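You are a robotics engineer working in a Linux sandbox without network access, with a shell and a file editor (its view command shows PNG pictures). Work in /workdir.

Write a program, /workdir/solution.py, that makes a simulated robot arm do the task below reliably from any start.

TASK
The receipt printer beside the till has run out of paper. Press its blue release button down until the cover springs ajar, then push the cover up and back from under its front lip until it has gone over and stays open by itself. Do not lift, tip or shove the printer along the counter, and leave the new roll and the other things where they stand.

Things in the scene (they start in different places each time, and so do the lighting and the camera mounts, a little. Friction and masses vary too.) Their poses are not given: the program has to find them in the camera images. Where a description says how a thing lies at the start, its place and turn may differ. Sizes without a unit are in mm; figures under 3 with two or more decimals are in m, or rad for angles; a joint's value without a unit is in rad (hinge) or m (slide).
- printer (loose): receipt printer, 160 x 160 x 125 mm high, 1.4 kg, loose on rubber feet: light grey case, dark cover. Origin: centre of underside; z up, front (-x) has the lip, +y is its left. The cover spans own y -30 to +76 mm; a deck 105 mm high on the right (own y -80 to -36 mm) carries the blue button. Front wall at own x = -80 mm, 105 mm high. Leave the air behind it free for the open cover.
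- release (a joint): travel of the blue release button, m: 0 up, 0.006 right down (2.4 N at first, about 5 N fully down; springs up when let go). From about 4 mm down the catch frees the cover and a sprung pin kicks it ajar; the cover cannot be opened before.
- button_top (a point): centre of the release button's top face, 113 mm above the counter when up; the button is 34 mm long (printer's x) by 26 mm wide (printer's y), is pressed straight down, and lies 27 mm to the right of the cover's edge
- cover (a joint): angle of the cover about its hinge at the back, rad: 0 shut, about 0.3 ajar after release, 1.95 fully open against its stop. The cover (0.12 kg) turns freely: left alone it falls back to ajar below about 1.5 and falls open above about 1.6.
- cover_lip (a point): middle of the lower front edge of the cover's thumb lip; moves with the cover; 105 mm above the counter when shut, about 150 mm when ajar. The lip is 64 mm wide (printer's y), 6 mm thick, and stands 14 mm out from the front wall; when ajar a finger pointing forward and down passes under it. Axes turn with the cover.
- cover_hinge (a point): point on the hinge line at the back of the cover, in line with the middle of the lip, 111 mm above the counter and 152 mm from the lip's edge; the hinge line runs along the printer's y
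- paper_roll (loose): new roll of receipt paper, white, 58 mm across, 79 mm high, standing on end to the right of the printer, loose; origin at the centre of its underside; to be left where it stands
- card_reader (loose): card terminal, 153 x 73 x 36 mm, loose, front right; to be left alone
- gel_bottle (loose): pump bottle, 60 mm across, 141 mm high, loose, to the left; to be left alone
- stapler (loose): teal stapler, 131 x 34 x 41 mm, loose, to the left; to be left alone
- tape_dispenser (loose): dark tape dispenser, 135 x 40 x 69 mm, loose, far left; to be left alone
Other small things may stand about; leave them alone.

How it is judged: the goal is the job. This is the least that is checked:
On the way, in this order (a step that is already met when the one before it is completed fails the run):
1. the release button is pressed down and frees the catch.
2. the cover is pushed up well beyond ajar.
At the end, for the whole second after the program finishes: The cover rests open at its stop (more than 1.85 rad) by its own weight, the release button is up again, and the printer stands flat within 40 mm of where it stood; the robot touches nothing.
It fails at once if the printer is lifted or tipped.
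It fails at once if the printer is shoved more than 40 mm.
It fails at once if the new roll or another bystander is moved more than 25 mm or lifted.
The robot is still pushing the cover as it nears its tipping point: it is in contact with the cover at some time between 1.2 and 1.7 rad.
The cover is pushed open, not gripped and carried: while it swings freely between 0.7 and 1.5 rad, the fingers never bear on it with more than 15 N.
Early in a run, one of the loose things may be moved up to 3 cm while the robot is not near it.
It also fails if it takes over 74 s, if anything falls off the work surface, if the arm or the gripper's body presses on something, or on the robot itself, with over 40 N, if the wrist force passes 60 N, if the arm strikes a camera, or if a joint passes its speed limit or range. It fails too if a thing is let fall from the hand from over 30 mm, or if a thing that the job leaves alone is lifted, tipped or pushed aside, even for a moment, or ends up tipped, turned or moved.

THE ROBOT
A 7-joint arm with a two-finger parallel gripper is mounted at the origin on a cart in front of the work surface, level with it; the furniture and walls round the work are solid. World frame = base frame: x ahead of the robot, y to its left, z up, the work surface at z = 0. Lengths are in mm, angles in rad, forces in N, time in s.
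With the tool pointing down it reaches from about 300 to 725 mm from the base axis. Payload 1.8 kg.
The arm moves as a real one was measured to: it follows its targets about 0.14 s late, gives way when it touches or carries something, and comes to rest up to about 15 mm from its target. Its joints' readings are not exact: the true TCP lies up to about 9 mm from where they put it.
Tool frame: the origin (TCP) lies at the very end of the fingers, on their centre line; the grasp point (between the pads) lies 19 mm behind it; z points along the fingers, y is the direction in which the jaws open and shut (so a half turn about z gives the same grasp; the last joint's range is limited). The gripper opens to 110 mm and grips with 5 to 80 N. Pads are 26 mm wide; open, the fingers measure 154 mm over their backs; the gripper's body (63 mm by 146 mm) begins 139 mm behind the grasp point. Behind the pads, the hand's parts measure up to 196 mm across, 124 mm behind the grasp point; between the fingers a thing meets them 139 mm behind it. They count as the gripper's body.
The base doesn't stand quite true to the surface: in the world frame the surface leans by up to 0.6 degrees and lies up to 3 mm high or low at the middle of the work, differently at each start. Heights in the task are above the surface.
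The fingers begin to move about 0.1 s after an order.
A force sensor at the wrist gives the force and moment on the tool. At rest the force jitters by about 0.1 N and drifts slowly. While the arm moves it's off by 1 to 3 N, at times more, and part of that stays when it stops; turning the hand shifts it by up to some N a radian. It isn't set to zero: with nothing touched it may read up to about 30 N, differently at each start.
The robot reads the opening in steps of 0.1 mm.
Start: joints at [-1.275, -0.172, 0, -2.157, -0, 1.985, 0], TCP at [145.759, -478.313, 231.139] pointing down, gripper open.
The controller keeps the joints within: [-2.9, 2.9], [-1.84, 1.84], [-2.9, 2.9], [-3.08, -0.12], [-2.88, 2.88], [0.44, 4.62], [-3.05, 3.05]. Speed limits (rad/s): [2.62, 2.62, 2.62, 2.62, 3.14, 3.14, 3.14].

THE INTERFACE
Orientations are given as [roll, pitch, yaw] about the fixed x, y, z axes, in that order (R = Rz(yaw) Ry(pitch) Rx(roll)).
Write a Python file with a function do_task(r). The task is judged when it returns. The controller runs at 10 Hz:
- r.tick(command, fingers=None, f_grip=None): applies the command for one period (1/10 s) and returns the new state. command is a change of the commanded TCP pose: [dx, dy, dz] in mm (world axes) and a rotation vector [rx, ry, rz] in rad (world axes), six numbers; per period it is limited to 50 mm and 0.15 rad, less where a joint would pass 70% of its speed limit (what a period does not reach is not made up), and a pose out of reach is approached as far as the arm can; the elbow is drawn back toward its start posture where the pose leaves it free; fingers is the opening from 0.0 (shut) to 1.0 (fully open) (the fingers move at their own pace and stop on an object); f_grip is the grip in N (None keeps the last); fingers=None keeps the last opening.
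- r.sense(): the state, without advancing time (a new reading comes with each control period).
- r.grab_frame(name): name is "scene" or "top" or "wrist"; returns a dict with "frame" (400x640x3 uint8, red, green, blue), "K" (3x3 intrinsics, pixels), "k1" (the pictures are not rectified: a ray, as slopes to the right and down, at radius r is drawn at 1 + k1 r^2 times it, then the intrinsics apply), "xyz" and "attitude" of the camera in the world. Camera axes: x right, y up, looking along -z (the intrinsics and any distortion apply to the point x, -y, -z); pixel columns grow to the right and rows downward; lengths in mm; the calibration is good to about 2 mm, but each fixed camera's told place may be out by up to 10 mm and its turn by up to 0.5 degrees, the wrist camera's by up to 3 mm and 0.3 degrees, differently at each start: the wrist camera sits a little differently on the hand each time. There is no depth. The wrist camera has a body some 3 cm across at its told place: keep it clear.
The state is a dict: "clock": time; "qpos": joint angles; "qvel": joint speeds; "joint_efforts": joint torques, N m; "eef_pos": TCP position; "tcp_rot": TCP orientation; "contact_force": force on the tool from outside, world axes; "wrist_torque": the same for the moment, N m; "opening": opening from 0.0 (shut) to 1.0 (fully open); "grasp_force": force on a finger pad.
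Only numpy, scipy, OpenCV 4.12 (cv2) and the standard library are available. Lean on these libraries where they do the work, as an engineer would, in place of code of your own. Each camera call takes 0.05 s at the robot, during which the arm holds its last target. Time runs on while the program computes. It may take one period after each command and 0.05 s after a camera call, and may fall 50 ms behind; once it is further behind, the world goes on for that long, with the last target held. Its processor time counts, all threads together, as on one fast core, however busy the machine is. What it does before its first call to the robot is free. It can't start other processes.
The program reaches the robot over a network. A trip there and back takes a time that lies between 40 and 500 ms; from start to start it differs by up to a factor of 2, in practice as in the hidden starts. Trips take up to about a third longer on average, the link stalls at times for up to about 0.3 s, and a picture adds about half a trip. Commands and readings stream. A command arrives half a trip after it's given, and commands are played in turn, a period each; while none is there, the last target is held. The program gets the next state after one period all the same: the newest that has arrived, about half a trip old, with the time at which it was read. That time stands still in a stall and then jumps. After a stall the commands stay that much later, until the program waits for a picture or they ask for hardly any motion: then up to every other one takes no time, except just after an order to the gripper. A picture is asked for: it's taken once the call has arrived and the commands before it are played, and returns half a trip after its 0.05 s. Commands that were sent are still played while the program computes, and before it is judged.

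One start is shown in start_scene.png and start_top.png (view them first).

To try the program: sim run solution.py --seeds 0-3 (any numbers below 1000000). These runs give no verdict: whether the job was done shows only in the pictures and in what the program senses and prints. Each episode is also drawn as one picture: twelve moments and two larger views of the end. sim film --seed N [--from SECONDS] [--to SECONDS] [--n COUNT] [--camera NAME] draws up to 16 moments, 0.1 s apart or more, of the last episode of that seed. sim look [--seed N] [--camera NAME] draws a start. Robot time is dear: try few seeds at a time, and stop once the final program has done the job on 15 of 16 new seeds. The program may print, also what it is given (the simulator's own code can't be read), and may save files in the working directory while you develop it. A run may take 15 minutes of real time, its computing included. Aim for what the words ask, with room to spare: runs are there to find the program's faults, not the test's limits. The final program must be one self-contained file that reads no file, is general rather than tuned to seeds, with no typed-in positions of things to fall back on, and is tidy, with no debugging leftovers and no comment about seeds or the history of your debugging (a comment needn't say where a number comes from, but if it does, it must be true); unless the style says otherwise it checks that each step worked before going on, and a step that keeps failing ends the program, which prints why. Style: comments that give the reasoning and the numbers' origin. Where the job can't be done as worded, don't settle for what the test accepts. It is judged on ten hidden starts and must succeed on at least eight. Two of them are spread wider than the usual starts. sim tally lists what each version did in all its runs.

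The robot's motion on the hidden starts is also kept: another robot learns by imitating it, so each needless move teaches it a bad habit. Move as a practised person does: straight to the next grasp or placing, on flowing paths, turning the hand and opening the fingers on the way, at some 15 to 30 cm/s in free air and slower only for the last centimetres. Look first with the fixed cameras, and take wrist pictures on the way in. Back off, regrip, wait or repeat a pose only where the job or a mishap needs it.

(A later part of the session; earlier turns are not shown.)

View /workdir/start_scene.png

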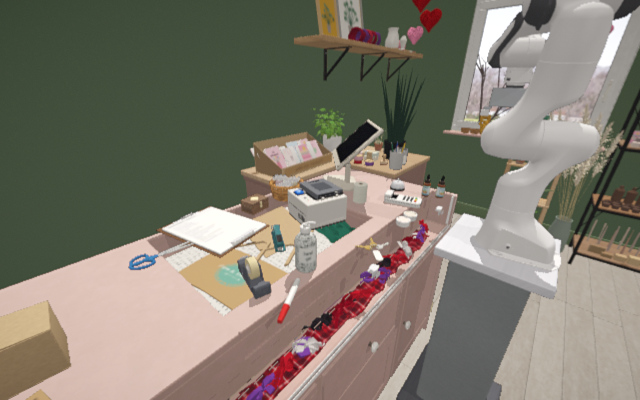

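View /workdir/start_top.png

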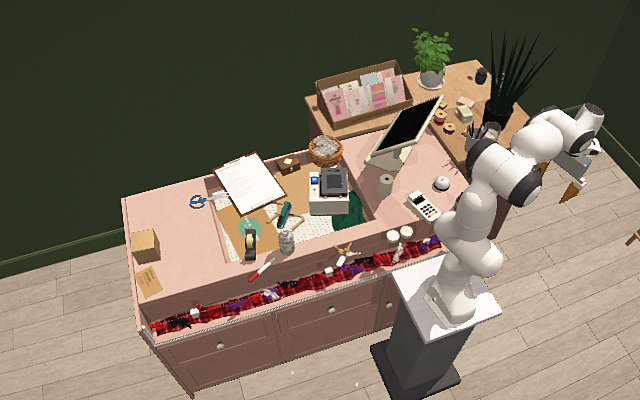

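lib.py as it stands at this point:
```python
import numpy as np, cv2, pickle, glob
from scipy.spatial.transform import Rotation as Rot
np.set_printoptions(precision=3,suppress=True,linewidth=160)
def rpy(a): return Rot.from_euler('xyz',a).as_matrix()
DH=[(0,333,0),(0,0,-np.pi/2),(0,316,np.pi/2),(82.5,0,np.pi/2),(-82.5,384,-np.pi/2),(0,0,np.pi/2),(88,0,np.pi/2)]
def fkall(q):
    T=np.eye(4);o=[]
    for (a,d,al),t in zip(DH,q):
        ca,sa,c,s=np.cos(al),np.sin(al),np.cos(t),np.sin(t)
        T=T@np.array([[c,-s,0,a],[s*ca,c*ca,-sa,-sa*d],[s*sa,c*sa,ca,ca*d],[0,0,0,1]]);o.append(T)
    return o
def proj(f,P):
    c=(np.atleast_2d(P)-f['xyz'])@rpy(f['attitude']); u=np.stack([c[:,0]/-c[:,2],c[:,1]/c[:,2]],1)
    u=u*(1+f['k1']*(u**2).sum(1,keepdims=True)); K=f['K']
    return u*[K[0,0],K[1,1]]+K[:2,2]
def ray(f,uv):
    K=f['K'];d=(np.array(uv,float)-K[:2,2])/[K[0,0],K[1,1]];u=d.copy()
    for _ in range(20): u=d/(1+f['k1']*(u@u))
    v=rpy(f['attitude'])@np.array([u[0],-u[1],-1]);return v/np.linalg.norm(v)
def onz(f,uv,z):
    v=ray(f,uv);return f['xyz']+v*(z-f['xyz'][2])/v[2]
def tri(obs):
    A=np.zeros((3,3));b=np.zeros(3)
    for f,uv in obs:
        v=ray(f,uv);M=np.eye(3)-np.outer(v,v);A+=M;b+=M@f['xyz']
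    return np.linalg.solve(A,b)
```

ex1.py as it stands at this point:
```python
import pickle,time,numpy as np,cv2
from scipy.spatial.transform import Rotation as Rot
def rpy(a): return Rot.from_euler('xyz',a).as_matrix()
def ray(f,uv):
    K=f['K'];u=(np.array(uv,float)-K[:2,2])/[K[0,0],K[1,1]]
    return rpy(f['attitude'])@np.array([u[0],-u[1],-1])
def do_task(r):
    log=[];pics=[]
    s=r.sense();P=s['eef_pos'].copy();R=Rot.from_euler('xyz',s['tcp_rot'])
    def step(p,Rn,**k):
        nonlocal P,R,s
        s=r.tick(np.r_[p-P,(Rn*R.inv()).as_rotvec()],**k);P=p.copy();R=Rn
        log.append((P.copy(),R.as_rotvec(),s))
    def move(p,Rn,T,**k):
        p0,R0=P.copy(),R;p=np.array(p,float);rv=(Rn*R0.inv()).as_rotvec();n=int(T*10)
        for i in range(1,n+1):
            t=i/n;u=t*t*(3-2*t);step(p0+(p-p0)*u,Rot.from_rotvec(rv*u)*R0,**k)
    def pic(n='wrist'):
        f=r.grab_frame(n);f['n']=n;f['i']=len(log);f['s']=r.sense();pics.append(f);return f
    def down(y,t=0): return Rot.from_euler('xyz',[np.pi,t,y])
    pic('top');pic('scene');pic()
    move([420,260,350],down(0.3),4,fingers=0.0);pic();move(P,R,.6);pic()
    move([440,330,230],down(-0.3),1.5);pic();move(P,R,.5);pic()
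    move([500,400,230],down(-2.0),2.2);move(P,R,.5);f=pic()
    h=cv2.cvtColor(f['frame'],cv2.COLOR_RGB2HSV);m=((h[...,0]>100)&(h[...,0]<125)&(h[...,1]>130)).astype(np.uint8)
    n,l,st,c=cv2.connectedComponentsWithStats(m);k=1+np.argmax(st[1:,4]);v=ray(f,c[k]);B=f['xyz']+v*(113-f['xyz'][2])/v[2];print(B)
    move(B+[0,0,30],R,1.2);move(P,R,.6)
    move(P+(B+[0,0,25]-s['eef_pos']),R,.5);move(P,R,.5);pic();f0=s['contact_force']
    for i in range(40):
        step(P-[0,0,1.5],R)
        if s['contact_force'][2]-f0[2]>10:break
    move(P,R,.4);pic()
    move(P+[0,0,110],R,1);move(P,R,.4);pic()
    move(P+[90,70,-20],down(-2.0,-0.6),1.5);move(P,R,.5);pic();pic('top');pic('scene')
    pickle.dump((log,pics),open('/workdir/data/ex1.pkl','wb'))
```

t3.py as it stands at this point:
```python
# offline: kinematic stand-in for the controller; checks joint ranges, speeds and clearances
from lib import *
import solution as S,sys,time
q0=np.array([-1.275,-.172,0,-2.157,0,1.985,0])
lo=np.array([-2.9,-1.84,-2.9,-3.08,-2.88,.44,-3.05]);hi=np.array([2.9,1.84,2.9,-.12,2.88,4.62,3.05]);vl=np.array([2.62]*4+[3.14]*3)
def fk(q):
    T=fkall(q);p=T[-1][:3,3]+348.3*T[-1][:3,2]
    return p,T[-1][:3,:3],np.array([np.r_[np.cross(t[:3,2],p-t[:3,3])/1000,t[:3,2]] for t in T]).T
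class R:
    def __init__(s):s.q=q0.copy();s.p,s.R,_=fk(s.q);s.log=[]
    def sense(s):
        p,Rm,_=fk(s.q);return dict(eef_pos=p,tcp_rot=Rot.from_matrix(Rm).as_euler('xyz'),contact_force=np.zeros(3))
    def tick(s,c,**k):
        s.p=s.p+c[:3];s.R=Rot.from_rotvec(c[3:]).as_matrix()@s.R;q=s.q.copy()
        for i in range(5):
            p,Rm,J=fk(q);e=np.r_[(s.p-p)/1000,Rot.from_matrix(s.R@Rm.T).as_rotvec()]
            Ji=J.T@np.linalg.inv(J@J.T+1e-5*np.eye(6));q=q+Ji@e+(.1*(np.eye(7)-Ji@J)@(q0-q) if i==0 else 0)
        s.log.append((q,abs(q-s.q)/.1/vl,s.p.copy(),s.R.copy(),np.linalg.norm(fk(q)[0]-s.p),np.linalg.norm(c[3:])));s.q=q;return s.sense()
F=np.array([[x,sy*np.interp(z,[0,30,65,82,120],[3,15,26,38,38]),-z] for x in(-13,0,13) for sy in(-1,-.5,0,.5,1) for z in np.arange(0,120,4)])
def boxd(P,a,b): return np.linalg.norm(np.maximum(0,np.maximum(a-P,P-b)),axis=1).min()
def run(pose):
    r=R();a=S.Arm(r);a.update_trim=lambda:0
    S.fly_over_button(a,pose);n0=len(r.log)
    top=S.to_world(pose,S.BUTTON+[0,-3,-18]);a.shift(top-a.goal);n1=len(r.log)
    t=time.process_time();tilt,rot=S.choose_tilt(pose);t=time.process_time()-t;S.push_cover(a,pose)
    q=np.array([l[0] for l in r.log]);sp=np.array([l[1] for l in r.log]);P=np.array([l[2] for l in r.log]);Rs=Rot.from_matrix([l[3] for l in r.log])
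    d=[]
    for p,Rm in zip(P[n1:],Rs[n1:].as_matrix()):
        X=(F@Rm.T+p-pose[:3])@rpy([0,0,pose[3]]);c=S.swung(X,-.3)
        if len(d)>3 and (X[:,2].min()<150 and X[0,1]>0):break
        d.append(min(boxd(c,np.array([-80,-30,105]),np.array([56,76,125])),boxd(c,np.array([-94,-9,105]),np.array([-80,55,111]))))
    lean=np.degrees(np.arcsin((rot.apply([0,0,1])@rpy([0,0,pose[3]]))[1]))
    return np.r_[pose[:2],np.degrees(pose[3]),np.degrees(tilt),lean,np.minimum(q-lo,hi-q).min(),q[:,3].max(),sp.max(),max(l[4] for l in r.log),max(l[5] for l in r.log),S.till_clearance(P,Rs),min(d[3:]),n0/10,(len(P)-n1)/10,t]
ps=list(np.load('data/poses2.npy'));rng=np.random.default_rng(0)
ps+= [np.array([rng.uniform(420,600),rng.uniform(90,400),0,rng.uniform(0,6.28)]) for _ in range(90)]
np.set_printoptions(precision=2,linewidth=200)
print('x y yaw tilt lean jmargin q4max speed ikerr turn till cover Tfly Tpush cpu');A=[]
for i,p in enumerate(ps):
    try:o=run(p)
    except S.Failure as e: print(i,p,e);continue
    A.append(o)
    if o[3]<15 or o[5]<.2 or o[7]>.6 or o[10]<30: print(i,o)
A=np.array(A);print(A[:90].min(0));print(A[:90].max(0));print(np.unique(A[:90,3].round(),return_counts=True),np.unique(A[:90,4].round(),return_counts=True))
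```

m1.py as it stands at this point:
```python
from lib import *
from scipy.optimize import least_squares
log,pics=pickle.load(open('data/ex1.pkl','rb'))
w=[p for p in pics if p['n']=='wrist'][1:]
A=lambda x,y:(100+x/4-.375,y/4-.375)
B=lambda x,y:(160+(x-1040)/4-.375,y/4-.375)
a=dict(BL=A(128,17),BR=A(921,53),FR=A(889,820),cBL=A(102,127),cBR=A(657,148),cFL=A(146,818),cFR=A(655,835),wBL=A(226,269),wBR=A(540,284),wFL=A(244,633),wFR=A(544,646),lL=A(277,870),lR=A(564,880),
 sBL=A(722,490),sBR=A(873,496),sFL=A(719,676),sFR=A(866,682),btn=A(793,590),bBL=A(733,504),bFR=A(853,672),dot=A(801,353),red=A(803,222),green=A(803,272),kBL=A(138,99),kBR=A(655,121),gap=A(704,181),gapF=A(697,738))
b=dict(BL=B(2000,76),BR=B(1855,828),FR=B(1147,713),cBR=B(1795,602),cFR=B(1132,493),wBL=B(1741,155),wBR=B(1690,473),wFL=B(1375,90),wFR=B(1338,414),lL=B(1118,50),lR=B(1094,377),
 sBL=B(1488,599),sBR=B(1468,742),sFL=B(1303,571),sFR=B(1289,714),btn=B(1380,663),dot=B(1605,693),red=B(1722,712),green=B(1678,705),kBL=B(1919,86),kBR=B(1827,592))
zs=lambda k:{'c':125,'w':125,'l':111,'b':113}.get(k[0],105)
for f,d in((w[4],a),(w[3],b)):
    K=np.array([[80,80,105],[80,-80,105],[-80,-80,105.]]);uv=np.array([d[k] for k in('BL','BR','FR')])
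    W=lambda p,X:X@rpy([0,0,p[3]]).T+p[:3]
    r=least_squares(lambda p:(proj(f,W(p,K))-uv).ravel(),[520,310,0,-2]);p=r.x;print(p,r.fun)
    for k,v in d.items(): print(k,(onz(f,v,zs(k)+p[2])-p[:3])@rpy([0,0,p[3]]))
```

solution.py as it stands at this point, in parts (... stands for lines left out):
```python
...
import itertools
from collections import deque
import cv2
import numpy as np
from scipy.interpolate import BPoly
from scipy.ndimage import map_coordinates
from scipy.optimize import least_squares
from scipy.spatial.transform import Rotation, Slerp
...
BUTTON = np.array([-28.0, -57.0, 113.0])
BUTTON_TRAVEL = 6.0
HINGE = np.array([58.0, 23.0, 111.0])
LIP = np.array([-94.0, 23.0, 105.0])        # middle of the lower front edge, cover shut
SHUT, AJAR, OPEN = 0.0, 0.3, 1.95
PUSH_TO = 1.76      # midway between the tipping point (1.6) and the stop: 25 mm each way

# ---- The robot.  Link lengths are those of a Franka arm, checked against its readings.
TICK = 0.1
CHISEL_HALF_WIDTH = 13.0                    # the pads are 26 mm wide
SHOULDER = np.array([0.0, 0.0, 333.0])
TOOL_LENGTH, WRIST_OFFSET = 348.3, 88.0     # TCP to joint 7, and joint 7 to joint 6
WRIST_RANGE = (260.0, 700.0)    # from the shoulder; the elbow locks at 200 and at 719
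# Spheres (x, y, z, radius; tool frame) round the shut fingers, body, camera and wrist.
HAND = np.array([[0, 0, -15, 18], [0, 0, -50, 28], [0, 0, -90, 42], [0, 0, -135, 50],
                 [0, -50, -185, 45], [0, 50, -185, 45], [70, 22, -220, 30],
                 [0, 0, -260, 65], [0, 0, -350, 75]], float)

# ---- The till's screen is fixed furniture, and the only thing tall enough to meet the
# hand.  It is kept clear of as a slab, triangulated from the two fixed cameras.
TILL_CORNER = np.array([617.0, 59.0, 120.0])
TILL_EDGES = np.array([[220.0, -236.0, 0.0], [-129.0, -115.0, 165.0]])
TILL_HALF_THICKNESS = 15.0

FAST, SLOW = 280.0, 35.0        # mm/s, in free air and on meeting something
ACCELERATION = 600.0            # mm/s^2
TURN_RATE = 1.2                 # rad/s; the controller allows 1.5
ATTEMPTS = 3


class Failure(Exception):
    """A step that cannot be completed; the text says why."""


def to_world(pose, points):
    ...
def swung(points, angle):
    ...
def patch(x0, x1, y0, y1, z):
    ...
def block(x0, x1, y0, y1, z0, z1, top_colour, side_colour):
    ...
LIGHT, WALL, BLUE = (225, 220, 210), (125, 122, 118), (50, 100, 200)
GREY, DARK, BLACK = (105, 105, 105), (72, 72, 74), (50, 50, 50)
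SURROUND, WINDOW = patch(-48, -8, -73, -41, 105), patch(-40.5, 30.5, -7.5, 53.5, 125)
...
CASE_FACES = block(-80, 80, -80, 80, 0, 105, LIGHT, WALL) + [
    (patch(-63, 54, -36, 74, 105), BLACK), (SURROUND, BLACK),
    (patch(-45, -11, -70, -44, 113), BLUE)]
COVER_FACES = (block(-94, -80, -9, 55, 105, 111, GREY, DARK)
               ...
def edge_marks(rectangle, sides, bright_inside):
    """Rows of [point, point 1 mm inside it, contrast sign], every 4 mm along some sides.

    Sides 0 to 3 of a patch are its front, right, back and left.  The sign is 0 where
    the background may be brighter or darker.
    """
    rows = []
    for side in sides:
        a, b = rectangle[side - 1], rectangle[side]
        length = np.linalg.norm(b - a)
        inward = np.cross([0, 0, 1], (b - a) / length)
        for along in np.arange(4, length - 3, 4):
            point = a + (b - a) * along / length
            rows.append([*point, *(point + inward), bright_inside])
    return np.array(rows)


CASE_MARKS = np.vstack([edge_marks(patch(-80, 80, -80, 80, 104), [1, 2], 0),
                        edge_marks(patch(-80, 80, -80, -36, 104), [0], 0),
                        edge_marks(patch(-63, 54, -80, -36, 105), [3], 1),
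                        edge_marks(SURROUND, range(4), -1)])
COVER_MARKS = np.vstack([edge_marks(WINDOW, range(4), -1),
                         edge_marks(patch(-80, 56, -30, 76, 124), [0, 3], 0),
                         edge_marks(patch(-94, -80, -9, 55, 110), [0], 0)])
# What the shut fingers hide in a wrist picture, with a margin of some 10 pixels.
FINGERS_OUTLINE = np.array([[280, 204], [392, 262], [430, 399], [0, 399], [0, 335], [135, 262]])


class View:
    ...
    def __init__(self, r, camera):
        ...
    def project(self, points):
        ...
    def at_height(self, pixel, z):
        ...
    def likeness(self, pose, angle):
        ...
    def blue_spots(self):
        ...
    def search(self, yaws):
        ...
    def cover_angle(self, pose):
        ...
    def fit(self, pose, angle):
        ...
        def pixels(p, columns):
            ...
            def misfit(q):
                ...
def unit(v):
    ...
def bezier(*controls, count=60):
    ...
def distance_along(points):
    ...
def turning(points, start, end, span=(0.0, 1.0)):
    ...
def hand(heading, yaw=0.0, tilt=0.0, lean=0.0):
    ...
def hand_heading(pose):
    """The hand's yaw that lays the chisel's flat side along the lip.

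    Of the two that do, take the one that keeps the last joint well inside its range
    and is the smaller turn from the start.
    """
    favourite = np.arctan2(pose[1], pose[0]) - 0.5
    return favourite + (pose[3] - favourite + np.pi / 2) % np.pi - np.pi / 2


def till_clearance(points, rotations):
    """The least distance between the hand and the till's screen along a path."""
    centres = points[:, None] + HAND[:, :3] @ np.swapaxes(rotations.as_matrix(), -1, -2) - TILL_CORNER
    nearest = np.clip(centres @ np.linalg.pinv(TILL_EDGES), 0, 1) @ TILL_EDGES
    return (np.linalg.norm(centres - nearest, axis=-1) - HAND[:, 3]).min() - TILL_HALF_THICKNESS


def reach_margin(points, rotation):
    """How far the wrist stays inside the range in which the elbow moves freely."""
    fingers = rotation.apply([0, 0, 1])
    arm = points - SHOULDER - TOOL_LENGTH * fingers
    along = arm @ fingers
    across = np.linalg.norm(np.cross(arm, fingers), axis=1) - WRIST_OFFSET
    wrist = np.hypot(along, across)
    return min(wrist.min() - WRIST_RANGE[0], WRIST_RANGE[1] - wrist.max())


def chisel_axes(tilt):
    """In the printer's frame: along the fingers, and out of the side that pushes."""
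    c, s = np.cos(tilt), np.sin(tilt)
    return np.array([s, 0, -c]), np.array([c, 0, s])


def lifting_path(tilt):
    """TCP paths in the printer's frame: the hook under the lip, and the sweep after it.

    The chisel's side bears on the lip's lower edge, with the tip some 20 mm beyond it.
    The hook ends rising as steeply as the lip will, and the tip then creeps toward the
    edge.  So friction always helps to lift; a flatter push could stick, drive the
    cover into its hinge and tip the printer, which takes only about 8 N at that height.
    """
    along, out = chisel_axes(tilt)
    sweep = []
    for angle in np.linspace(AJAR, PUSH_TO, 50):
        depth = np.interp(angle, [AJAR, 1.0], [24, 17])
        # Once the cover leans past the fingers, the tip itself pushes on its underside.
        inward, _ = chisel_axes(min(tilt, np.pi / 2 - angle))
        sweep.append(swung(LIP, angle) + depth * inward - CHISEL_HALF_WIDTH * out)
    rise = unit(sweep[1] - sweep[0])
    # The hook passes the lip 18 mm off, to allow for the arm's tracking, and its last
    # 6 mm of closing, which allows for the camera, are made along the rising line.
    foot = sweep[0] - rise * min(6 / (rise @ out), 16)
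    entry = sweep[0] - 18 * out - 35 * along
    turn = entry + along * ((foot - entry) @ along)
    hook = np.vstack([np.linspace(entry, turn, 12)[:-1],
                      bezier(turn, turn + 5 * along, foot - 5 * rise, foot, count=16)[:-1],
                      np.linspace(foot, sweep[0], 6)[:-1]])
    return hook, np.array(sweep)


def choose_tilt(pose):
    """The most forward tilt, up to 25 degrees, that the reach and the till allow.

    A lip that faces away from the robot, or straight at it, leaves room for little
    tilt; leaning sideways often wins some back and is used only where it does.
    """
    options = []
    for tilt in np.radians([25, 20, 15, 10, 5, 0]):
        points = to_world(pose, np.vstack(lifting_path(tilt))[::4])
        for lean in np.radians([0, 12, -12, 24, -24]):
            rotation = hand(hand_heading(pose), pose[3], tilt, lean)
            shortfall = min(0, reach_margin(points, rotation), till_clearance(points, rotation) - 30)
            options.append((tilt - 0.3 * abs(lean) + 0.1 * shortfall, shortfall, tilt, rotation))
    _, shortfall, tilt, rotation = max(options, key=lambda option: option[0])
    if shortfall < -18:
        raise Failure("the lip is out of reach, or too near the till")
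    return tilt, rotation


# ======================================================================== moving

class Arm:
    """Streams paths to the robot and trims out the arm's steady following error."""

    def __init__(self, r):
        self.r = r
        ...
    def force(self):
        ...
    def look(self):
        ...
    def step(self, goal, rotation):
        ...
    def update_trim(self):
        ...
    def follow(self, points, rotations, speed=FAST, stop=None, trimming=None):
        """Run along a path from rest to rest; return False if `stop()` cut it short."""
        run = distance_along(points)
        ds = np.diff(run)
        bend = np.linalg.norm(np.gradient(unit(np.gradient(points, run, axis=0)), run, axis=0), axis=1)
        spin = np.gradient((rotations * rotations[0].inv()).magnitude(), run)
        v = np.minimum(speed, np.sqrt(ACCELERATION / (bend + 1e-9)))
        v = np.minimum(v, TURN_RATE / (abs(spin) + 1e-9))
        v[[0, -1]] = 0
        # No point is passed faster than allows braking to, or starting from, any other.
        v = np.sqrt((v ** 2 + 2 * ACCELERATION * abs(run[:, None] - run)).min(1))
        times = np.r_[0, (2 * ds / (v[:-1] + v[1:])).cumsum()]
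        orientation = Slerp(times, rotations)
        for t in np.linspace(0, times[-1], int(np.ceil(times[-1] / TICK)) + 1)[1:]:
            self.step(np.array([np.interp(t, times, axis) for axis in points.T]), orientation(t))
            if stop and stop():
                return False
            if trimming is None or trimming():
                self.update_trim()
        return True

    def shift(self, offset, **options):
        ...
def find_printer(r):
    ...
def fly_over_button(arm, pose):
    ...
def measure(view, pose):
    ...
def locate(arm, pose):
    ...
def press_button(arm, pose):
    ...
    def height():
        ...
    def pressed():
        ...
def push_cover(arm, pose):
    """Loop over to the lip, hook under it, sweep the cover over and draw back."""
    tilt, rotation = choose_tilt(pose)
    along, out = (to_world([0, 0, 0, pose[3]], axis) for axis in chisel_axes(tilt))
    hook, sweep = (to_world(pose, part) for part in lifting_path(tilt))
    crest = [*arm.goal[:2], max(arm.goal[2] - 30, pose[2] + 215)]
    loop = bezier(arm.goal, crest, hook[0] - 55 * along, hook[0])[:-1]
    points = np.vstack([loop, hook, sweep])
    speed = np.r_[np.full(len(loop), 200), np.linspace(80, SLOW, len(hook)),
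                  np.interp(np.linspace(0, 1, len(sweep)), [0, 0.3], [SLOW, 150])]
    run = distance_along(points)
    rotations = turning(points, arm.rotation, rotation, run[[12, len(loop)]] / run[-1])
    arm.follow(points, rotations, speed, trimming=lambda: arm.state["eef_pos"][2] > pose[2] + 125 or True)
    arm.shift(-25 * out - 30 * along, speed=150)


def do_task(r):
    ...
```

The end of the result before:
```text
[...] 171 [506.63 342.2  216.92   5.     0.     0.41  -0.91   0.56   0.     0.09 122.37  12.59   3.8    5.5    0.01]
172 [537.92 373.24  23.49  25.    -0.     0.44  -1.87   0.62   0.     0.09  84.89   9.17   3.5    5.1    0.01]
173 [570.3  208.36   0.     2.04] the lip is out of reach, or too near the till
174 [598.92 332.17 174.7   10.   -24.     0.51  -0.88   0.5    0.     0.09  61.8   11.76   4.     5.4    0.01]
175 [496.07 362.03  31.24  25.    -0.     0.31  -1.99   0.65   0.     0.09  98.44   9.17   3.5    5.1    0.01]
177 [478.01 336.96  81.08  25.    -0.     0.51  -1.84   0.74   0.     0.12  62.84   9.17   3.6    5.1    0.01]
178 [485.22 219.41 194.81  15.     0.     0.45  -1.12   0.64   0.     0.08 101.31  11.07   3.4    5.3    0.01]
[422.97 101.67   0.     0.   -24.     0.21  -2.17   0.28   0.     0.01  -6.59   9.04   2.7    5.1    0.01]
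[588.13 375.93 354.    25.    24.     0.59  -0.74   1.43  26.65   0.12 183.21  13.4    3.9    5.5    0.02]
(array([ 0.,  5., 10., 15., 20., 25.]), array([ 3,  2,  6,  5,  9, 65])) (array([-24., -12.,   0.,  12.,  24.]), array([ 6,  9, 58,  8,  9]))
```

```bash
cd /workdir; python3 - <<'E'
s=open('ex1.py').read()
i=s.index("    pic('top');pic('scene');pic()")
s=s[:i]+'''    pic('top');pic('scene')
    move([420,-180,400],down(0.0),2.2,fingers=0.0);pic()
    move([440,-20,380],down(0.0),1.2);pic()
    move([560,130,330],down(-0.5),1.5);pic()
    move([430,170,300],down(-0.8),1.2);pic()
    pickle.dump((log,pics),open('/workdir/data/ex2.pkl','wb'))
'''
open('ex2.py','w').write(s)
E
sim run ex2.py --seeds 51; python3 -c "
from lib import *
log,pics=pickle.load(open('data/ex2.pkl','rb'))
ims=[cv2.resize(p['frame'][...,::-1],None,fx=1.5,fy=1.5,interpolation=2) for p in pics[2:]]
cv2.imwrite('z.png',np.vstack([np.hstack(ims[:2]),np.hstack(ims[2:])]))"
cat > t4.py <<'E'
exec(open('t3.py').read().split("ps=list")[0])
ps=np.load('data/poses2.npy')
for i in (12,37):
    r=R();a=S.Arm(r);a.update_trim=lambda:0;pose=ps[i]
    S.fly_over_button(a,pose);top=S.to_world(pose,S.BUTTON+[0,-3,-18]);a.shift(top-a.goal);n1=len(r.log);S.push_cover(a,pose)
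    for l in r.log[n1::3]:print(l[0],l[1].round(2))
    print()
E
python3 t4.py
```

View /workdir/z.png

```text
seed 51: ran (9.48 s)
  peaks (forces smoothed over 0.04 s; joint_speed as a share of its limit): {'wrist_N': 1.15, 'joint_speed': 0.27}
seed 51 drawn, picture: /workdir/pics/film_4_51.png
1 run
[-0.167  0.32   0.603 -1.955 -0.224  2.209  1.698] [0.05 0.04 0.05 0.01 0.04 0.02 0.03]
[-0.168  0.243  0.589 -1.934 -0.158  2.131  1.644] [0.04 0.14 0.   0.03 0.09 0.11 0.08]
[-0.249  0.243  0.577 -1.807 -0.045  1.905  1.469] [0.12 0.16 0.04 0.32 0.13 0.37 0.24]
[-0.286  0.52   0.51  -1.445  0.004  1.499  1.295] [0.   0.37 0.1  0.45 0.03 0.39 0.15]
[-0.258  0.631  0.443 -1.364  0.025  1.418  1.232] [0.05 0.06 0.07 0.02 0.02 0.02 0.03]
[-0.226  0.63   0.408 -1.412  0.044  1.472  1.224] [0.04 0.   0.04 0.06 0.02 0.05 0.01]
[-0.203  0.633  0.387 -1.45   0.055  1.519  1.221] [0.03 0.01 0.02 0.04 0.01 0.05 0.  ]
[-0.186  0.618  0.38  -1.471  0.07   1.53   1.229] [0.02 0.03 0.   0.01 0.02 0.01 0.01]
[-0.18   0.603  0.377 -1.465  0.078  1.511  1.233] [0.01 0.02 0.   0.01 0.01 0.02 0.  ]
[-0.176  0.588  0.378 -1.456  0.086  1.489  1.24 ] [0.   0.02 0.   0.01 0.01 0.03 0.01]
[-0.172  0.564  0.386 -1.443  0.097  1.456  1.256] [0.01 0.04 0.01 0.02 0.01 0.04 0.02]
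[-0.162  0.527  0.403 -1.427  0.117  1.411  1.289] [0.02 0.05 0.03 0.02 0.03 0.05 0.05]
[-0.142  0.485  0.431 -1.418  0.145  1.375  1.344] [0.03 0.05 0.04 0.   0.03 0.03 0.06]
[-0.115  0.452  0.464 -1.432  0.175  1.374  1.406] [0.04 0.04 0.04 0.03 0.03 0.01 0.07]
[-0.084  0.431  0.498 -1.464  0.199  1.404  1.468] [0.04 0.02 0.04 0.04 0.02 0.04 0.06]
[-0.081  0.429  0.512 -1.471  0.202  1.414  1.483] [0.01 0.   0.01 0.01 0.01 0.01 0.  ]
[-0.107  0.437  0.505 -1.425  0.188  1.364  1.458] [0.04 0.01 0.01 0.07 0.02 0.06 0.03]

[-0.366  0.002  0.965 -2.32  -0.002  2.321 -0.028] [0.01 0.05 0.01 0.02 0.04 0.03 0.03]
[-0.364 -0.067  0.946 -2.251  0.068  2.211 -0.088] [0.   0.07 0.04 0.15 0.05 0.16 0.06]
[-0.349  0.194  0.954 -1.926 -0.172  1.931  0.044] [0.11 0.62 0.01 0.63 0.45 0.45 0.27]
[ 0.029  0.695  0.74  -1.23  -0.419  1.413  0.103] [0.53 0.57 0.34 0.94 0.14 0.51 0.07]
[ 0.203  0.863  0.56  -0.953 -0.408  1.284  0.03 ] [0.06 0.02 0.16 0.03 0.07 0.04 0.04]
[ 0.198  0.802  0.499 -1.096 -0.352  1.381  0.023] [0.01 0.06 0.06 0.16 0.04 0.09 0.  ]
[ 0.19   0.767  0.472 -1.198 -0.328  1.453  0.022] [0.01 0.04 0.02 0.12 0.02 0.07 0.  ]
[ 0.173  0.718  0.468 -1.276 -0.312  1.485  0.021] [0.02 0.06 0.   0.07 0.01 0.01 0.  ]
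[ 0.169  0.698  0.471 -1.281 -0.306  1.47   0.019] [0.   0.02 0.   0.   0.01 0.02 0.  ]
[ 0.163  0.676  0.477 -1.284 -0.3    1.452  0.016] [0.01 0.03 0.01 0.01 0.01 0.02 0.  ]
[ 0.148  0.635  0.488 -1.3   -0.29   1.428  0.011] [0.02 0.06 0.02 0.03 0.01 0.03 0.01]
[ 0.112  0.552  0.511 -1.356 -0.269  1.403  0.003] [0.06 0.13 0.04 0.1  0.03 0.02 0.01]
[ 0.042  0.425  0.551 -1.471 -0.232  1.396 -0.016] [0.1  0.17 0.06 0.17 0.04 0.   0.02]
[-0.054  0.274  0.601 -1.632 -0.183  1.421 -0.052] [0.13 0.2  0.07 0.22 0.06 0.03 0.05]
[-0.16   0.115  0.651 -1.809 -0.123  1.466 -0.111] [0.13 0.2  0.06 0.22 0.06 0.05 0.07]
[-0.221  0.082  0.701 -1.848 -0.111  1.477 -0.124] [0.05 0.03 0.07 0.04 0.01 0.01 0.02]
[-0.221  0.183  0.746 -1.718 -0.162  1.416 -0.074] [0.03 0.15 0.04 0.2  0.06 0.08 0.06]
```

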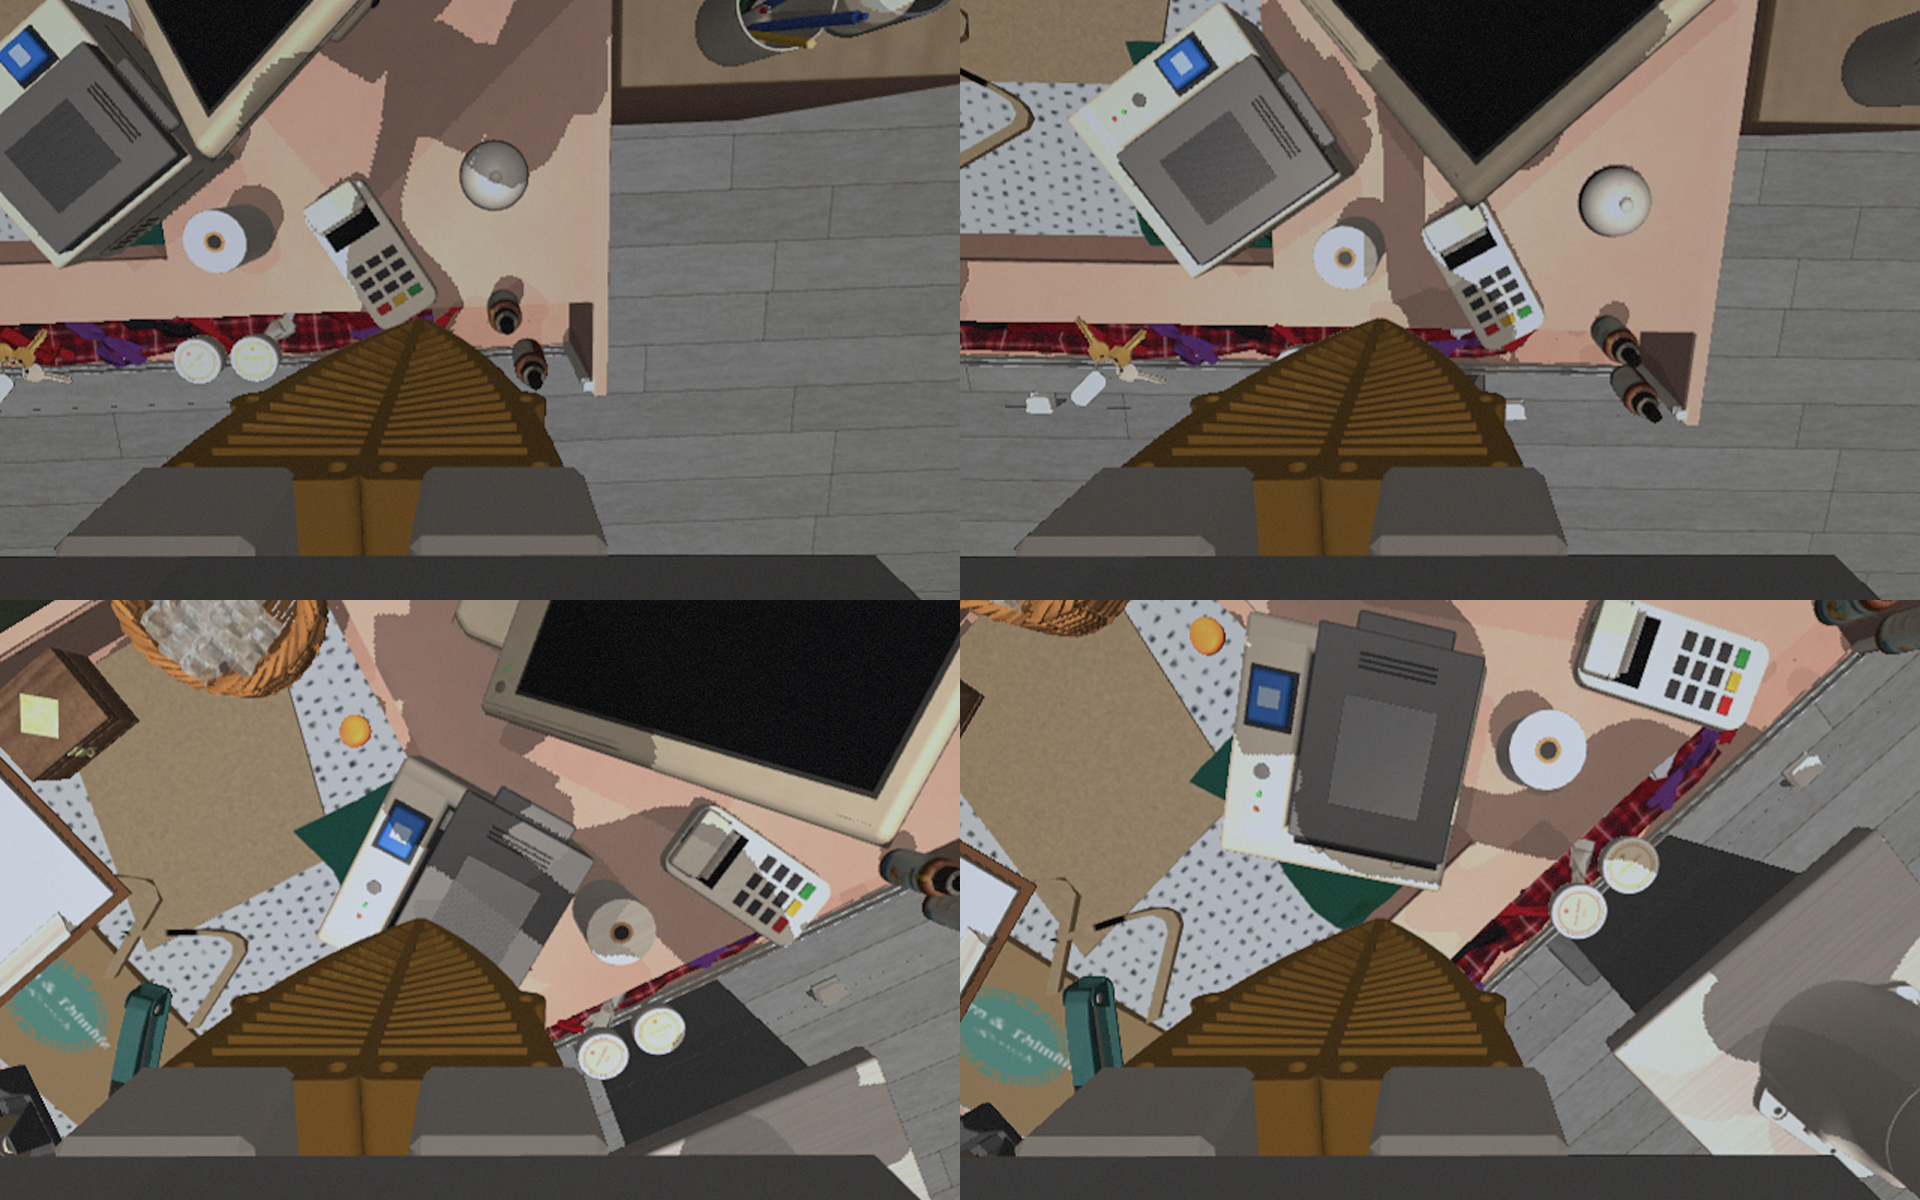

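```bash
cd /workdir; cat > m4.py <<'E'
from lib import *
import solution as S
log,pics=pickle.load(open('data/ex2.pkl','rb'));w=pics[2:]
def px(x,y): return (w[(y>=600)*2+(x>=960)],((x%960)/1.5-.17,(y%600)/1.5-.17))
def t(n,*p):
    o=[px(*a) for a in p];P=tri(o);print(n,P,[(proj(f,P)[0]-u).round(1) for f,u in o]);return P
a=t('glass top near',(208,119),(1475,163),(877,798))
t('frame top near',(205,158),(1472,205),(888,843))
t('btn',(21,56),(1182,64),(401,833),(1268,698))
log1,p1=pickle.load(open('data/ex1.pkl','rb'));w1=[p for p in p1 if p['n']=='wrist'][1:]
cv2.imwrite('z.png',np.hstack([cv2.resize(w1[1]['frame'][:200,480:,::-1],None,fx=4,fy=4,interpolation=2),cv2.resize(w[2]['frame'][:200,280:,::-1],None,fx=4,fy=4,interpolation=2)]))
print(px(516,692)[1])
for n in(0,1):
  f=pics[n];print(f['n'],proj(f,a))
class R:
    def __init__(s,f):s.f=f
    def grab_frame(s,n):return s.f
print(S.View(R(pics[0]),'top').search(np.radians(np.arange(0,360,6))))
for f in w:
    v=S.View(R(f),'wrist');sc,p=v.search(np.radians(np.arange(100,150,3)));print(sc,v.fit(p,0))
# till from the fixed cameras, shifted by the near corner's offset
print('lower glass corner on plane through near corner')
n=np.cross([220,-236,0],[-129,-115,165.]);n/=np.linalg.norm(n)
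for nm,p in(('glass low',(516,692)),('frame low',(482,706)),('frame low edge',(524,600)),('top edge',(1700,15)),('glass top edge',(1652,0))):
    f,u=px(*p);v=ray(f,u);print(nm,f['xyz']+v*((a-f['xyz'])@n)/(v@n))
E
python3 m4.py
cat > t4.py <<'E'
exec(open('t3.py').read().split("ps=list")[0])
ps=np.load('data/poses2.npy')
for i in (12,):
    r=R();a=S.Arm(r);a.update_trim=lambda:0;pose=ps[i]
    S.fly_over_button(a,pose);top=S.to_world(pose,S.BUTTON+[0,-3,-18]);a.shift(top-a.goal)
    for l in r.log[::2]:print(l[0],l[1].round(2),l[2])
E
python3 t4.py
```

```text
glass top near [514.615 -68.489 292.923] [array([-0.2, -0.9]), array([0.2, 1. ]), array([-0.3, -0. ])]
frame top near [494.426 -66.215 295.089] [array([ 1. , -0.4]), array([-1.5, -0.1]), array([1.2, 0.3])]
btn [585.914 150.477 110.395] [array([-0.7, -0. ]), array([ 0.3, -0.5]), array([-0.3, -0.3]), array([1. , 0.6])]
(343.83, 61.163333333333334)
top [[409.906 132.655]]
scene [[375.477 129.959]]
(np.float64(0.7464523840564705), array([505.737, 140.486,   0.   ,   2.199]))
0.60665284009667 (array([522.18 , 138.167,   0.563,   2.181]), np.float64(0.008479868895506481), np.float64(0.7407407407407407))
0.769220463955375 (array([522.711, 140.248,  -1.373,   2.181]), np.float64(0.023632934597688976), np.float64(0.875))
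0.7039059982174114 (array([522.784, 140.911,  -3.464,   2.185]), np.float64(0.04435320359301303), np.float64(0.7696078431372549))
0.7383100692503324 (array([523.202, 140.17 ,   1.163,   2.178]), np.float64(-0.0031802726148912534), np.float64(0.6476868327402135))
lower glass corner on plane through near corner
glass low [633.554  33.868 143.184]
frame low [637.28   56.812 125.64 ]
frame low edge [683.561   2.742 128.521]
top edge [ 583.157 -167.692  309.642]
glass top edge [ 593.469 -151.124  291.651]
[-1.271 -0.186  0.005 -2.172  0.001  1.986  0.008] [0.01 0.05 0.02 0.06 0.   0.   0.03] [ 148.773 -472.441  231.189]
[-1.259 -0.229  0.022 -2.216  0.005  1.987  0.035] [0.03 0.11 0.04 0.11 0.01 0.   0.06] [ 158.327 -454.302  231.355]
[-1.228 -0.325  0.063 -2.308  0.022  1.984  0.095] [0.07 0.2  0.09 0.19 0.03 0.01 0.11] [ 180.169 -412.833  231.736]
[-1.187 -0.43   0.118 -2.399  0.053  1.971  0.167] [0.08 0.2  0.11 0.16 0.05 0.02 0.12] [ 206.162 -363.485  232.189]
[-1.138 -0.525  0.178 -2.471  0.096  1.951  0.241] [0.1  0.18 0.12 0.13 0.07 0.04 0.12] [ 232.154 -314.137  232.642]
[-1.082 -0.606  0.245 -2.521  0.148  1.926  0.32 ] [0.11 0.15 0.13 0.09 0.09 0.04 0.13] [ 258.146 -264.789  233.095]
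[-1.021 -0.668  0.316 -2.55   0.205  1.9    0.404] [0.12 0.11 0.14 0.04 0.09 0.04 0.14] [ 284.139 -215.441  233.549]
[-0.958 -0.707  0.392 -2.557  0.264  1.879  0.493] [0.12 0.06 0.15 0.   0.09 0.03 0.15] [ 310.131 -166.093  234.002]
[-0.9   -0.721  0.473 -2.543  0.319  1.864  0.588] [0.11 0.01 0.16 0.04 0.09 0.02 0.15] [ 336.124 -116.745  234.455]
[-0.851 -0.71   0.557 -2.508  0.368  1.859  0.686] [0.09 0.03 0.16 0.08 0.07 0.01 0.16] [362.116 -67.397 234.908]
[-0.816 -0.674  0.647 -2.453  0.404  1.861  0.788] [0.06 0.08 0.17 0.11 0.05 0.01 0.16] [388.108 -18.049 235.361]
[-0.799 -0.617  0.743 -2.38   0.422  1.871  0.893] [0.02 0.12 0.19 0.15 0.02 0.02 0.17] [414.101  31.299 235.814]
[-0.804 -0.539  0.852 -2.289  0.418  1.887  1.006] [0.02 0.16 0.21 0.18 0.02 0.03 0.18] [440.093  80.647 236.267]
[-0.838 -0.436  0.983 -2.182  0.381  1.905  1.132] [0.08 0.21 0.27 0.21 0.07 0.03 0.21] [466.085 129.995 236.72 ]
[-0.919 -0.293  1.168 -2.058  0.288  1.926  1.288] [0.19 0.3  0.39 0.24 0.18 0.03 0.27] [492.078 179.343 237.173]
[-0.893 -0.166  1.254 -1.946  0.179  1.936  1.429] [0.41 0.06 0.24 0.17 0.03 0.   0.1 ] [517.215 227.067 237.611]
[-0.562  0.214  1.094 -1.807 -0.2    1.9    1.74 ] [0.43 0.16 0.31 0.17 0.1  0.05 0.11] [533.428 257.849 237.894]
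[-0.423  0.231  0.971 -1.764 -0.2    1.89   1.75 ] [0.25 0.04 0.22 0.08 0.   0.02 0.02] [539.513 269.401 238.   ]
[-0.354  0.217  0.882 -1.788 -0.178  1.922  1.73 ] [0.12 0.02 0.16 0.05 0.03 0.06 0.03] [541.083 266.484 226.187]
[-0.306  0.233  0.808 -1.847 -0.185  2.003  1.718] [0.09 0.05 0.14 0.13 0.02 0.15 0.01] [545.63  258.036 191.987]
[-0.262  0.281  0.732 -1.915 -0.219  2.116  1.717] [0.09 0.1  0.15 0.12 0.06 0.18 0.  ] [552.406 245.445 141.013]
[-0.217  0.32   0.664 -1.948 -0.24   2.19   1.715] [0.08 0.06 0.12 0.05 0.02 0.1  0.01] [556.953 236.998 106.813]
[-0.18   0.329  0.617 -1.958 -0.236  2.216  1.707] [0.07 0.01 0.08 0.01 0.01 0.03 0.01] [558.523 234.08   95.   ]
```

```bash
cd /workdir; python3 -c "
from lib import *
for n in '12':
  log,pics=pickle.load(open('data/ex%s.pkl'%n,'rb'))
  for P,rv,s in log[::8]:print('%.1f'%s['clock'],s['qpos'],s['eef_pos'])
"
```

```text
0.8 [-1.275 -0.173  0.    -2.157  0.     1.985  0.   ] [ 145.729 -478.197  231.265]
1.6 [-1.239 -0.248  0.03  -2.226  0.     1.965 -0.025] [ 165.654 -441.107  233.765]
2.4 [-1.039 -0.616  0.131 -2.456  0.067  1.822 -0.102] [ 226.993 -278.292  264.093]
3.2 [-0.622 -0.84   0.305 -2.497  0.216  1.674 -0.069] [304.029 -62.931 292.943]
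4.0 [-0.237 -0.609  0.457 -2.234  0.253  1.687  0.063] [369.601 140.691 328.408]
5.1 [ 0.032 -0.252  0.452 -1.92   0.121  1.696  0.147] [417.307 259.717 344.813]
6.1 [ 0.14  -0.241  0.358 -1.919  0.097  1.696  0.17 ] [417.114 259.356 345.377]
6.9 [ 0.241 -0.128  0.338 -1.96   0.061  1.836  0.572] [429.068 299.031 285.391]
8.0 [ 0.349 -0.016  0.285 -1.984  0.026  1.96   0.913] [437.861 330.476 228.365]
9.1 [ 0.421 -0.01   0.219 -1.98   0.019  1.965  1.098] [439.355 333.459 228.085]
9.8 [ 0.502  0.107  0.161 -1.842 -0.001  1.957  1.87 ] [467.616 366.408 226.825]
10.7 [ 0.596  0.237  0.081 -1.667 -0.004  1.91   2.61 ] [495.007 397.002 226.035]
11.7 [ 0.617  0.251  0.057 -1.649 -0.004  1.904  2.661] [498.942 397.599 224.922]
12.5 [ 0.618  0.251  0.034 -1.844 -0.004  2.082  2.661] [489.447 373.373 148.595]
13.3 [ 0.618  0.233  0.029 -1.9   -0.004  2.122  2.661] [483.924 365.014 137.189]
14.1 [ 0.62   0.214  0.026 -1.924 -0.004  2.126  2.661] [478.868 360.759 138.227]
15.2 [ 0.623  0.214  0.023 -1.941 -0.004  2.144  2.661] [477.692 359.592 132.444]
16.0 [ 0.625  0.214  0.021 -1.964 -0.004  2.17   2.661] [475.646 357.877 123.952]
16.8 [ 0.627  0.215  0.019 -1.981 -0.004  2.19   2.661] [474.39  356.869 117.593]
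17.6 [ 0.628  0.219  0.017 -1.992 -0.004  2.21   2.661] [474.421 356.918 111.449]
18.4 [ 0.629  0.219  0.017 -1.994 -0.004  2.212  2.661] [474.477 356.977 110.991]
19.5 [ 0.63   0.199  0.016 -1.96  -0.004  2.156  2.661] [476.066 357.88  133.491]
20.6 [ 0.63   0.139  0.015 -1.88  -0.004  2.023  2.661] [477.172 358.292 194.765]
21.3 [ 0.689  0.502  0.011 -1.322 -0.089  1.597  2.696] [497.46  378.999 196.056]
22.2 [ 0.816  1.038 -0.188 -0.55  -0.062  1.118  2.674] [501.057 371.78  159.303]
0.6 [-1.275 -0.173  0.    -2.157  0.     1.985  0.   ] [ 145.727 -478.19   231.259]
1.4 [-1.201 -0.242  0.056 -2.163  0.001  1.911 -0.08 ] [ 195.585 -436.018  256.247]
2.2 [-0.923 -0.406  0.192 -2.101  0.06   1.701 -0.322] [ 331.275 -278.603  338.473]
3.3 [-0.706 -0.327  0.248 -1.883  0.069  1.574 -0.453] [ 418.188 -180.051  394.777]
4.2 [-0.56  -0.332  0.279 -1.899  0.084  1.567 -0.312] [438.218 -97.28  387.371]
5.5 [-0.378 -0.337  0.314 -1.938  0.097  1.618 -0.009] [455.813   0.98  373.276]
6.3 [-0.21  -0.052  0.397 -1.761  0.029  1.711  0.605] [535.061 110.813 331.422]
7.4 [-0.075 -0.033  0.339 -1.779  0.015  1.727  0.847] [525.841 146.832 315.095]
```

```bash
cd /workdir; python3 - <<'E'
s=open('solution.py').read()
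a=s.index("# Spheres (x, y");b=s.index("FAST, SLOW")
s=s[:a]+'''# Boxes (centre, then half sizes; tool frame) round the shut fingers' wedge, their
# holders, the gripper's body and the wrist camera.
HAND = np.array([[0, 0, -15, 13, 13, 15], [0, 0, -48, 13, 26, 18], [0, 0, -93, 13, 38, 27],
                 [0, 0, -139, 20, 45, 19], [0, 0, -228, 32, 73, 70], [60, 22, -220, 27, 18, 18]])

# ---- The till's screen is fixed furniture, and the only thing tall enough to meet the
# hand.  These are its corners, triangulated from camera pictures, and points on its rim.
TILL_CORNERS = np.array([[857, -182, 120], [633, 53, 120], [492, -68, 291], [716, -303, 291]])
TILL_RIM = np.linspace(TILL_CORNERS[:-1], TILL_CORNERS[1:], 22).reshape(-1, 3)
TILL_HALF_THICKNESS = 8.0

'''+s[b:]
s=s.replace('''TURN_RATE = 1.2                 # rad/s; the controller allows 1.5
''','''TURN_RATE = 1.2                 # rad/s; the controller allows 1.5
TILT_RATE = 0.5                 # rad/s; tilting swings the whole arm, so it is slower
''')
a=s.index("    centres = points[:, None] + HAND");b=s.index("def reach_margin")
s=s[:a]+'''    rim = (TILL_RIM - points[:, None]) @ rotations.as_matrix()
    outside = np.maximum(abs(rim[:, :, None] - HAND[:, :3]) - HAND[:, 3:], 0)
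    return np.sqrt((outside ** 2).sum(-1).min()) - TILL_HALF_THICKNESS


'''+s[b:]
s=s.replace("edge_marks(WINDOW, range(4), -1)","edge_marks(WINDOW, range(4), 0)")
s=s.replace("def lifting_path(tilt):","def lifting_path(tilt, gap):")
s=s.replace("entry = sweep[0] - 18 * out","entry = sweep[0] - gap * out").replace("passes the lip 18 mm off","passes the lip `gap` off")
a=s.index("    options = []");b=s.index("# ======================================================================== moving")
s=s[:a]+'''    options = []
    for tilt, gap in itertools.product(np.radians([25, 20, 15, 10, 5, 0]), (17, 11)):
        points = to_world(pose, np.vstack(lifting_path(tilt, gap))[::10])
        for lean in np.radians([0, 12, -12, 24, -24]):
            rotation = hand(hand_heading(pose), pose[3], tilt, lean)
            shortfall = min(0, reach_margin(points, rotation), till_clearance(points, rotation) - 20)
            merit = np.sqrt(tilt + 0.1) - 0.2 * abs(lean) + 0.02 * gap + 0.04 * shortfall
            options.append((merit, shortfall, tilt, gap, rotation))
    _, shortfall, tilt, gap, rotation = max(options, key=lambda option: option[0])
    if shortfall < -19:
        raise Failure("the lip is out of reach, or too near the till")
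    return tilt, gap, rotation


'''+s[b:]
s=s.replace("tilt, rotation = choose_tilt(pose)","tilt, gap, rotation = choose_tilt(pose)").replace("in lifting_path(tilt))","in lifting_path(tilt, gap))")
s=s.replace('''        spin = np.gradient((rotations * rotations[0].inv()).magnitude(), run)
        v = np.minimum(speed, np.sqrt(ACCELERATION / (bend + 1e-9)))
        v = np.minimum(v, TURN_RATE / (abs(spin) + 1e-9))
''','''        turn = abs(np.gradient((rotations * rotations[0].inv()).magnitude(), run))
        tilt = np.linalg.norm(np.gradient(rotations.apply([0, 0, 1]), run, axis=0), axis=1)
        v = 1 / np.maximum.reduce([np.ones_like(run) / speed, np.sqrt(bend / ACCELERATION),
                                   turn / TURN_RATE, tilt / TILT_RATE])
''')
s=s.replace("np.linspace(0, 1, len(sweep)), [0, 0.3], [SLOW, 150]","np.linspace(0, 1, len(sweep)), [0, 0.3], [SLOW, 180]")
s=s.replace("favourite = np.arctan2(pose[1], pose[0]) - 0.5","favourite = min(np.arctan2(pose[1], pose[0]) - 0.5, 0.1)")
open('solution.py','w').write(s)
t=open('t3.py').read()
t=t.replace("(.1*(np.eye(7)-Ji@J)@(q0-q) if i==0 else 0)","(.1*(np.eye(7)-Ji@J)@(np.eye(7)[2]*-q[2]) if i==0 else 0)").replace("tilt,rot=","tilt,gap,rot=").replace("/10,t]","/10,t,gap]")
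t=t.replace("ps=list(np.load('data/poses2.npy'))","ps=list(np.load('data/poses2.npy')+[19,-10,0,0])").replace("o[3]<15 or o[5]<.2 or o[7]>.6 or o[10]<30","o[3]<14 or o[5]<.2 or o[7]>.6 or o[10]<18").replace("rng.uniform(420,600),rng.uniform(90,400)","rng.uniform(440,610),rng.uniform(100,390)")
open('t3.py','w').write(t)
E
OMP_NUM_THREADS=1 python3 t3.py
```

```text
x y yaw tilt lean jmargin q4max speed ikerr turn till cover Tfly Tpush cpu
0 [529.75 319.49 192.    10.   -24.     0.45  -1.02   0.33   0.     0.07 134.06  11.83   3.8    5.4    0.04  17.  ]
3 [519.28 262.02 222.    10.     0.     0.45  -0.92   0.7    0.     0.1  121.14  11.9    3.5    5.1    0.02  17.  ]
5 [472.42 283.15 264.    25.     0.     0.4   -0.98   0.63   0.     0.12 142.43   9.37   3.5    5.1    0.02  17.  ]
24 [536.13 208.79 174.    15.     0.     0.51  -0.91   0.66   0.     0.06  88.94  11.04   3.5    5.     0.02  17.  ]
27 [472.48 301.97 198.    15.     0.     0.4   -0.89   0.73   0.     0.07 162.11  11.04   3.7    5.     0.02  17.  ]
41 [509.61 354.08 276.    25.    12.    -0.28  -1.06   0.83   0.     0.05 148.21   9.65   3.9    5.2    0.02  17.  ]
42 [465.76 146.39  90.    15.   -12.     0.33  -1.99   0.3    0.     0.05  17.11  11.03   3.2    5.1    0.02  17.  ]
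46 [575.08 176.6   96.    15.     0.     0.63  -1.5    0.41   0.     0.05  15.46  11.56   3.5    4.9    0.02  11.  ]
51 [517.28 142.05 126.     5.    12.     0.58  -1.68   0.29   0.     0.05   8.53  11.62   3.3    5.1    0.02  11.  ]
52 [484.92 298.9  282.    25.    -0.    -0.14  -1.25   0.44   0.     0.05 152.9    9.37   3.6    5.1    0.03  17.  ]
56 [551.46 179.91 204.    10.     0.     0.52  -0.92   0.68   0.     0.09  77.84  11.9    3.4    5.1    0.02  17.  ]
65 [501.78 297.59 210.    10.    12.     0.42  -0.9    0.66   0.     0.08 143.42  11.95   3.7    5.1    0.02  17.  ]
71 [498.71 301.74 198.    10.     0.     0.43  -0.98   0.59   0.     0.07 147.47  11.9    3.7    5.1    0.02  17.  ]
72 [530.1  155.38 150.    20.    12.     0.56  -0.88   0.56   0.     0.05   7.72  10.74   3.4    5.     0.02  11.  ]
74 [507.81  91.67  60.    10.   -12.     0.22  -2.07   0.41   0.     0.12  -4.11  11.86   3.1    5.1    0.02  17.  ]
77 [474.81 213.39 204.    20.     0.     0.43  -0.9    0.72   0.     0.09 135.73  10.1    3.4    5.     0.02  17.  ]
81 [581.86 200.47 180.    10.   -24.     0.55  -1.04   0.29   0.     0.06  68.25  11.83   3.6    5.4    0.02  17.  ]
83 [533.35 137.89  84.     5.   -12.     0.48  -1.74   0.44   0.     0.05  17.6   12.66   3.3    5.2    0.02  17.  ]
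89 [562.34 176.67 144.    15.    12.     0.58  -0.87   0.55   0.     0.05  17.24  11.61   3.5    5.     0.02  11.  ]
92 [543.13 311.55 195.61   5.   -12.     0.46  -1.     0.41   0.     0.07 125.72  12.66   3.8    5.2    0.02  17.  ]
97 [461.13 294.48 232.87  20.    12.     0.38  -0.91   0.6    0.     0.11 159.42  10.22   3.5    5.1    0.02  17.  ]
99 [606.74 298.81 234.05   5.    24.     0.51  -0.93   0.33   0.     0.1   81.44  12.8    3.7    5.4    0.02  17.  ]
106 [454.28 341.47 283.21  25.    -0.    -0.18  -1.14   0.48   0.     0.05 171.28   9.37   3.7    5.1    0.02  17.  ]
126 [446.89 312.28 221.06  15.     0.     0.37  -0.96   0.76   0.     0.1  173.86  11.04   3.6    5.     0.02  17.  ]
129 [451.23 343.98  24.    25.    -0.     0.19  -2.17   0.32   0.     0.09 153.96   9.37   3.3    5.1    0.02  17.  ]
132 [590.98 165.5   44.82  25.    -0.     0.4   -1.83   0.37   0.     0.11  17.41   9.37   3.3    5.1    0.02  17.  ]
133 [489.02 269.98 199.37  15.   -12.     0.43  -0.95   0.6    0.     0.08 143.93  11.03   3.6    5.1    0.02  17.  ]
135 [510.19 337.26 225.43   5.     0.     0.41  -0.93   0.58   0.     0.1  146.35  12.7    3.7    5.2    0.02  17.  ]
136 [603.04 207.13 198.84   0.     0.     0.55  -1.01   0.4    0.     0.08  58.61  13.56   3.6    5.2    0.02  17.  ]
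140 [441.69 205.86  28.29  10.    24.     0.28  -2.13   0.24   0.     0.11 110.3   11.99   2.9    5.4    0.02  17.  ]
144 [523.1  383.17 279.11  25.    12.    -0.25  -0.88   1.08   0.     0.05 147.71   9.65   4.     5.2    0.04  17.  ]
148 [589.62 335.58 240.32   5.    24.     0.48  -0.99   0.33   0.     0.1   99.56  12.8    3.8    5.4    0.04  17.  ]
152 [507.24 363.97 202.     5.   -12.     0.41  -1.01   0.41   0.     0.07 157.36  12.66   3.9    5.2    0.02  17.  ]
153 [538.32 156.3  189.27  10.     0.     0.53  -1.14   0.56   0.     0.08  65.35  11.9    3.3    5.1    0.02  17.  ]
161 [563.4  125.45   0.     2.48] the lip is out of reach, or too near the till
170 [471.1  379.28 288.18  25.    -0.    -0.15  -0.92   0.56   0.     0.05 169.94   9.37   3.9    5.1    0.02  17.  ]
171 [521.81 335.92 216.92   5.    24.     0.42  -0.92   0.37   0.     0.09 141.94  12.8    3.8    5.4    0.02  17.  ]
174 [608.98 326.55 174.7    5.   -24.     0.52  -1.05   0.44   0.     0.05  86.47  12.64   4.     5.4    0.02  17.  ]
178 [501.59 221.06 194.81  15.     0.     0.46  -0.98   0.7    0.     0.08 121.65  11.04   3.4    5.     0.03  17.  ]
[451.04  91.67   0.     5.   -24.    -0.28  -2.17   0.25   0.     0.05  -4.11   9.37   2.7    4.9    0.02  11.  ]
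[607.13 365.93 354.    25.    24.     0.63  -0.86   0.83   0.     0.12 164.3   12.66   3.9    5.4    0.04  17.  ]
(array([ 5., 10., 15., 20., 25.]), array([ 2,  7,  6,  9, 66])) (array([-24., -12.,   0.,  12.,  24.]), array([ 2, 12, 57, 13,  6]))
```

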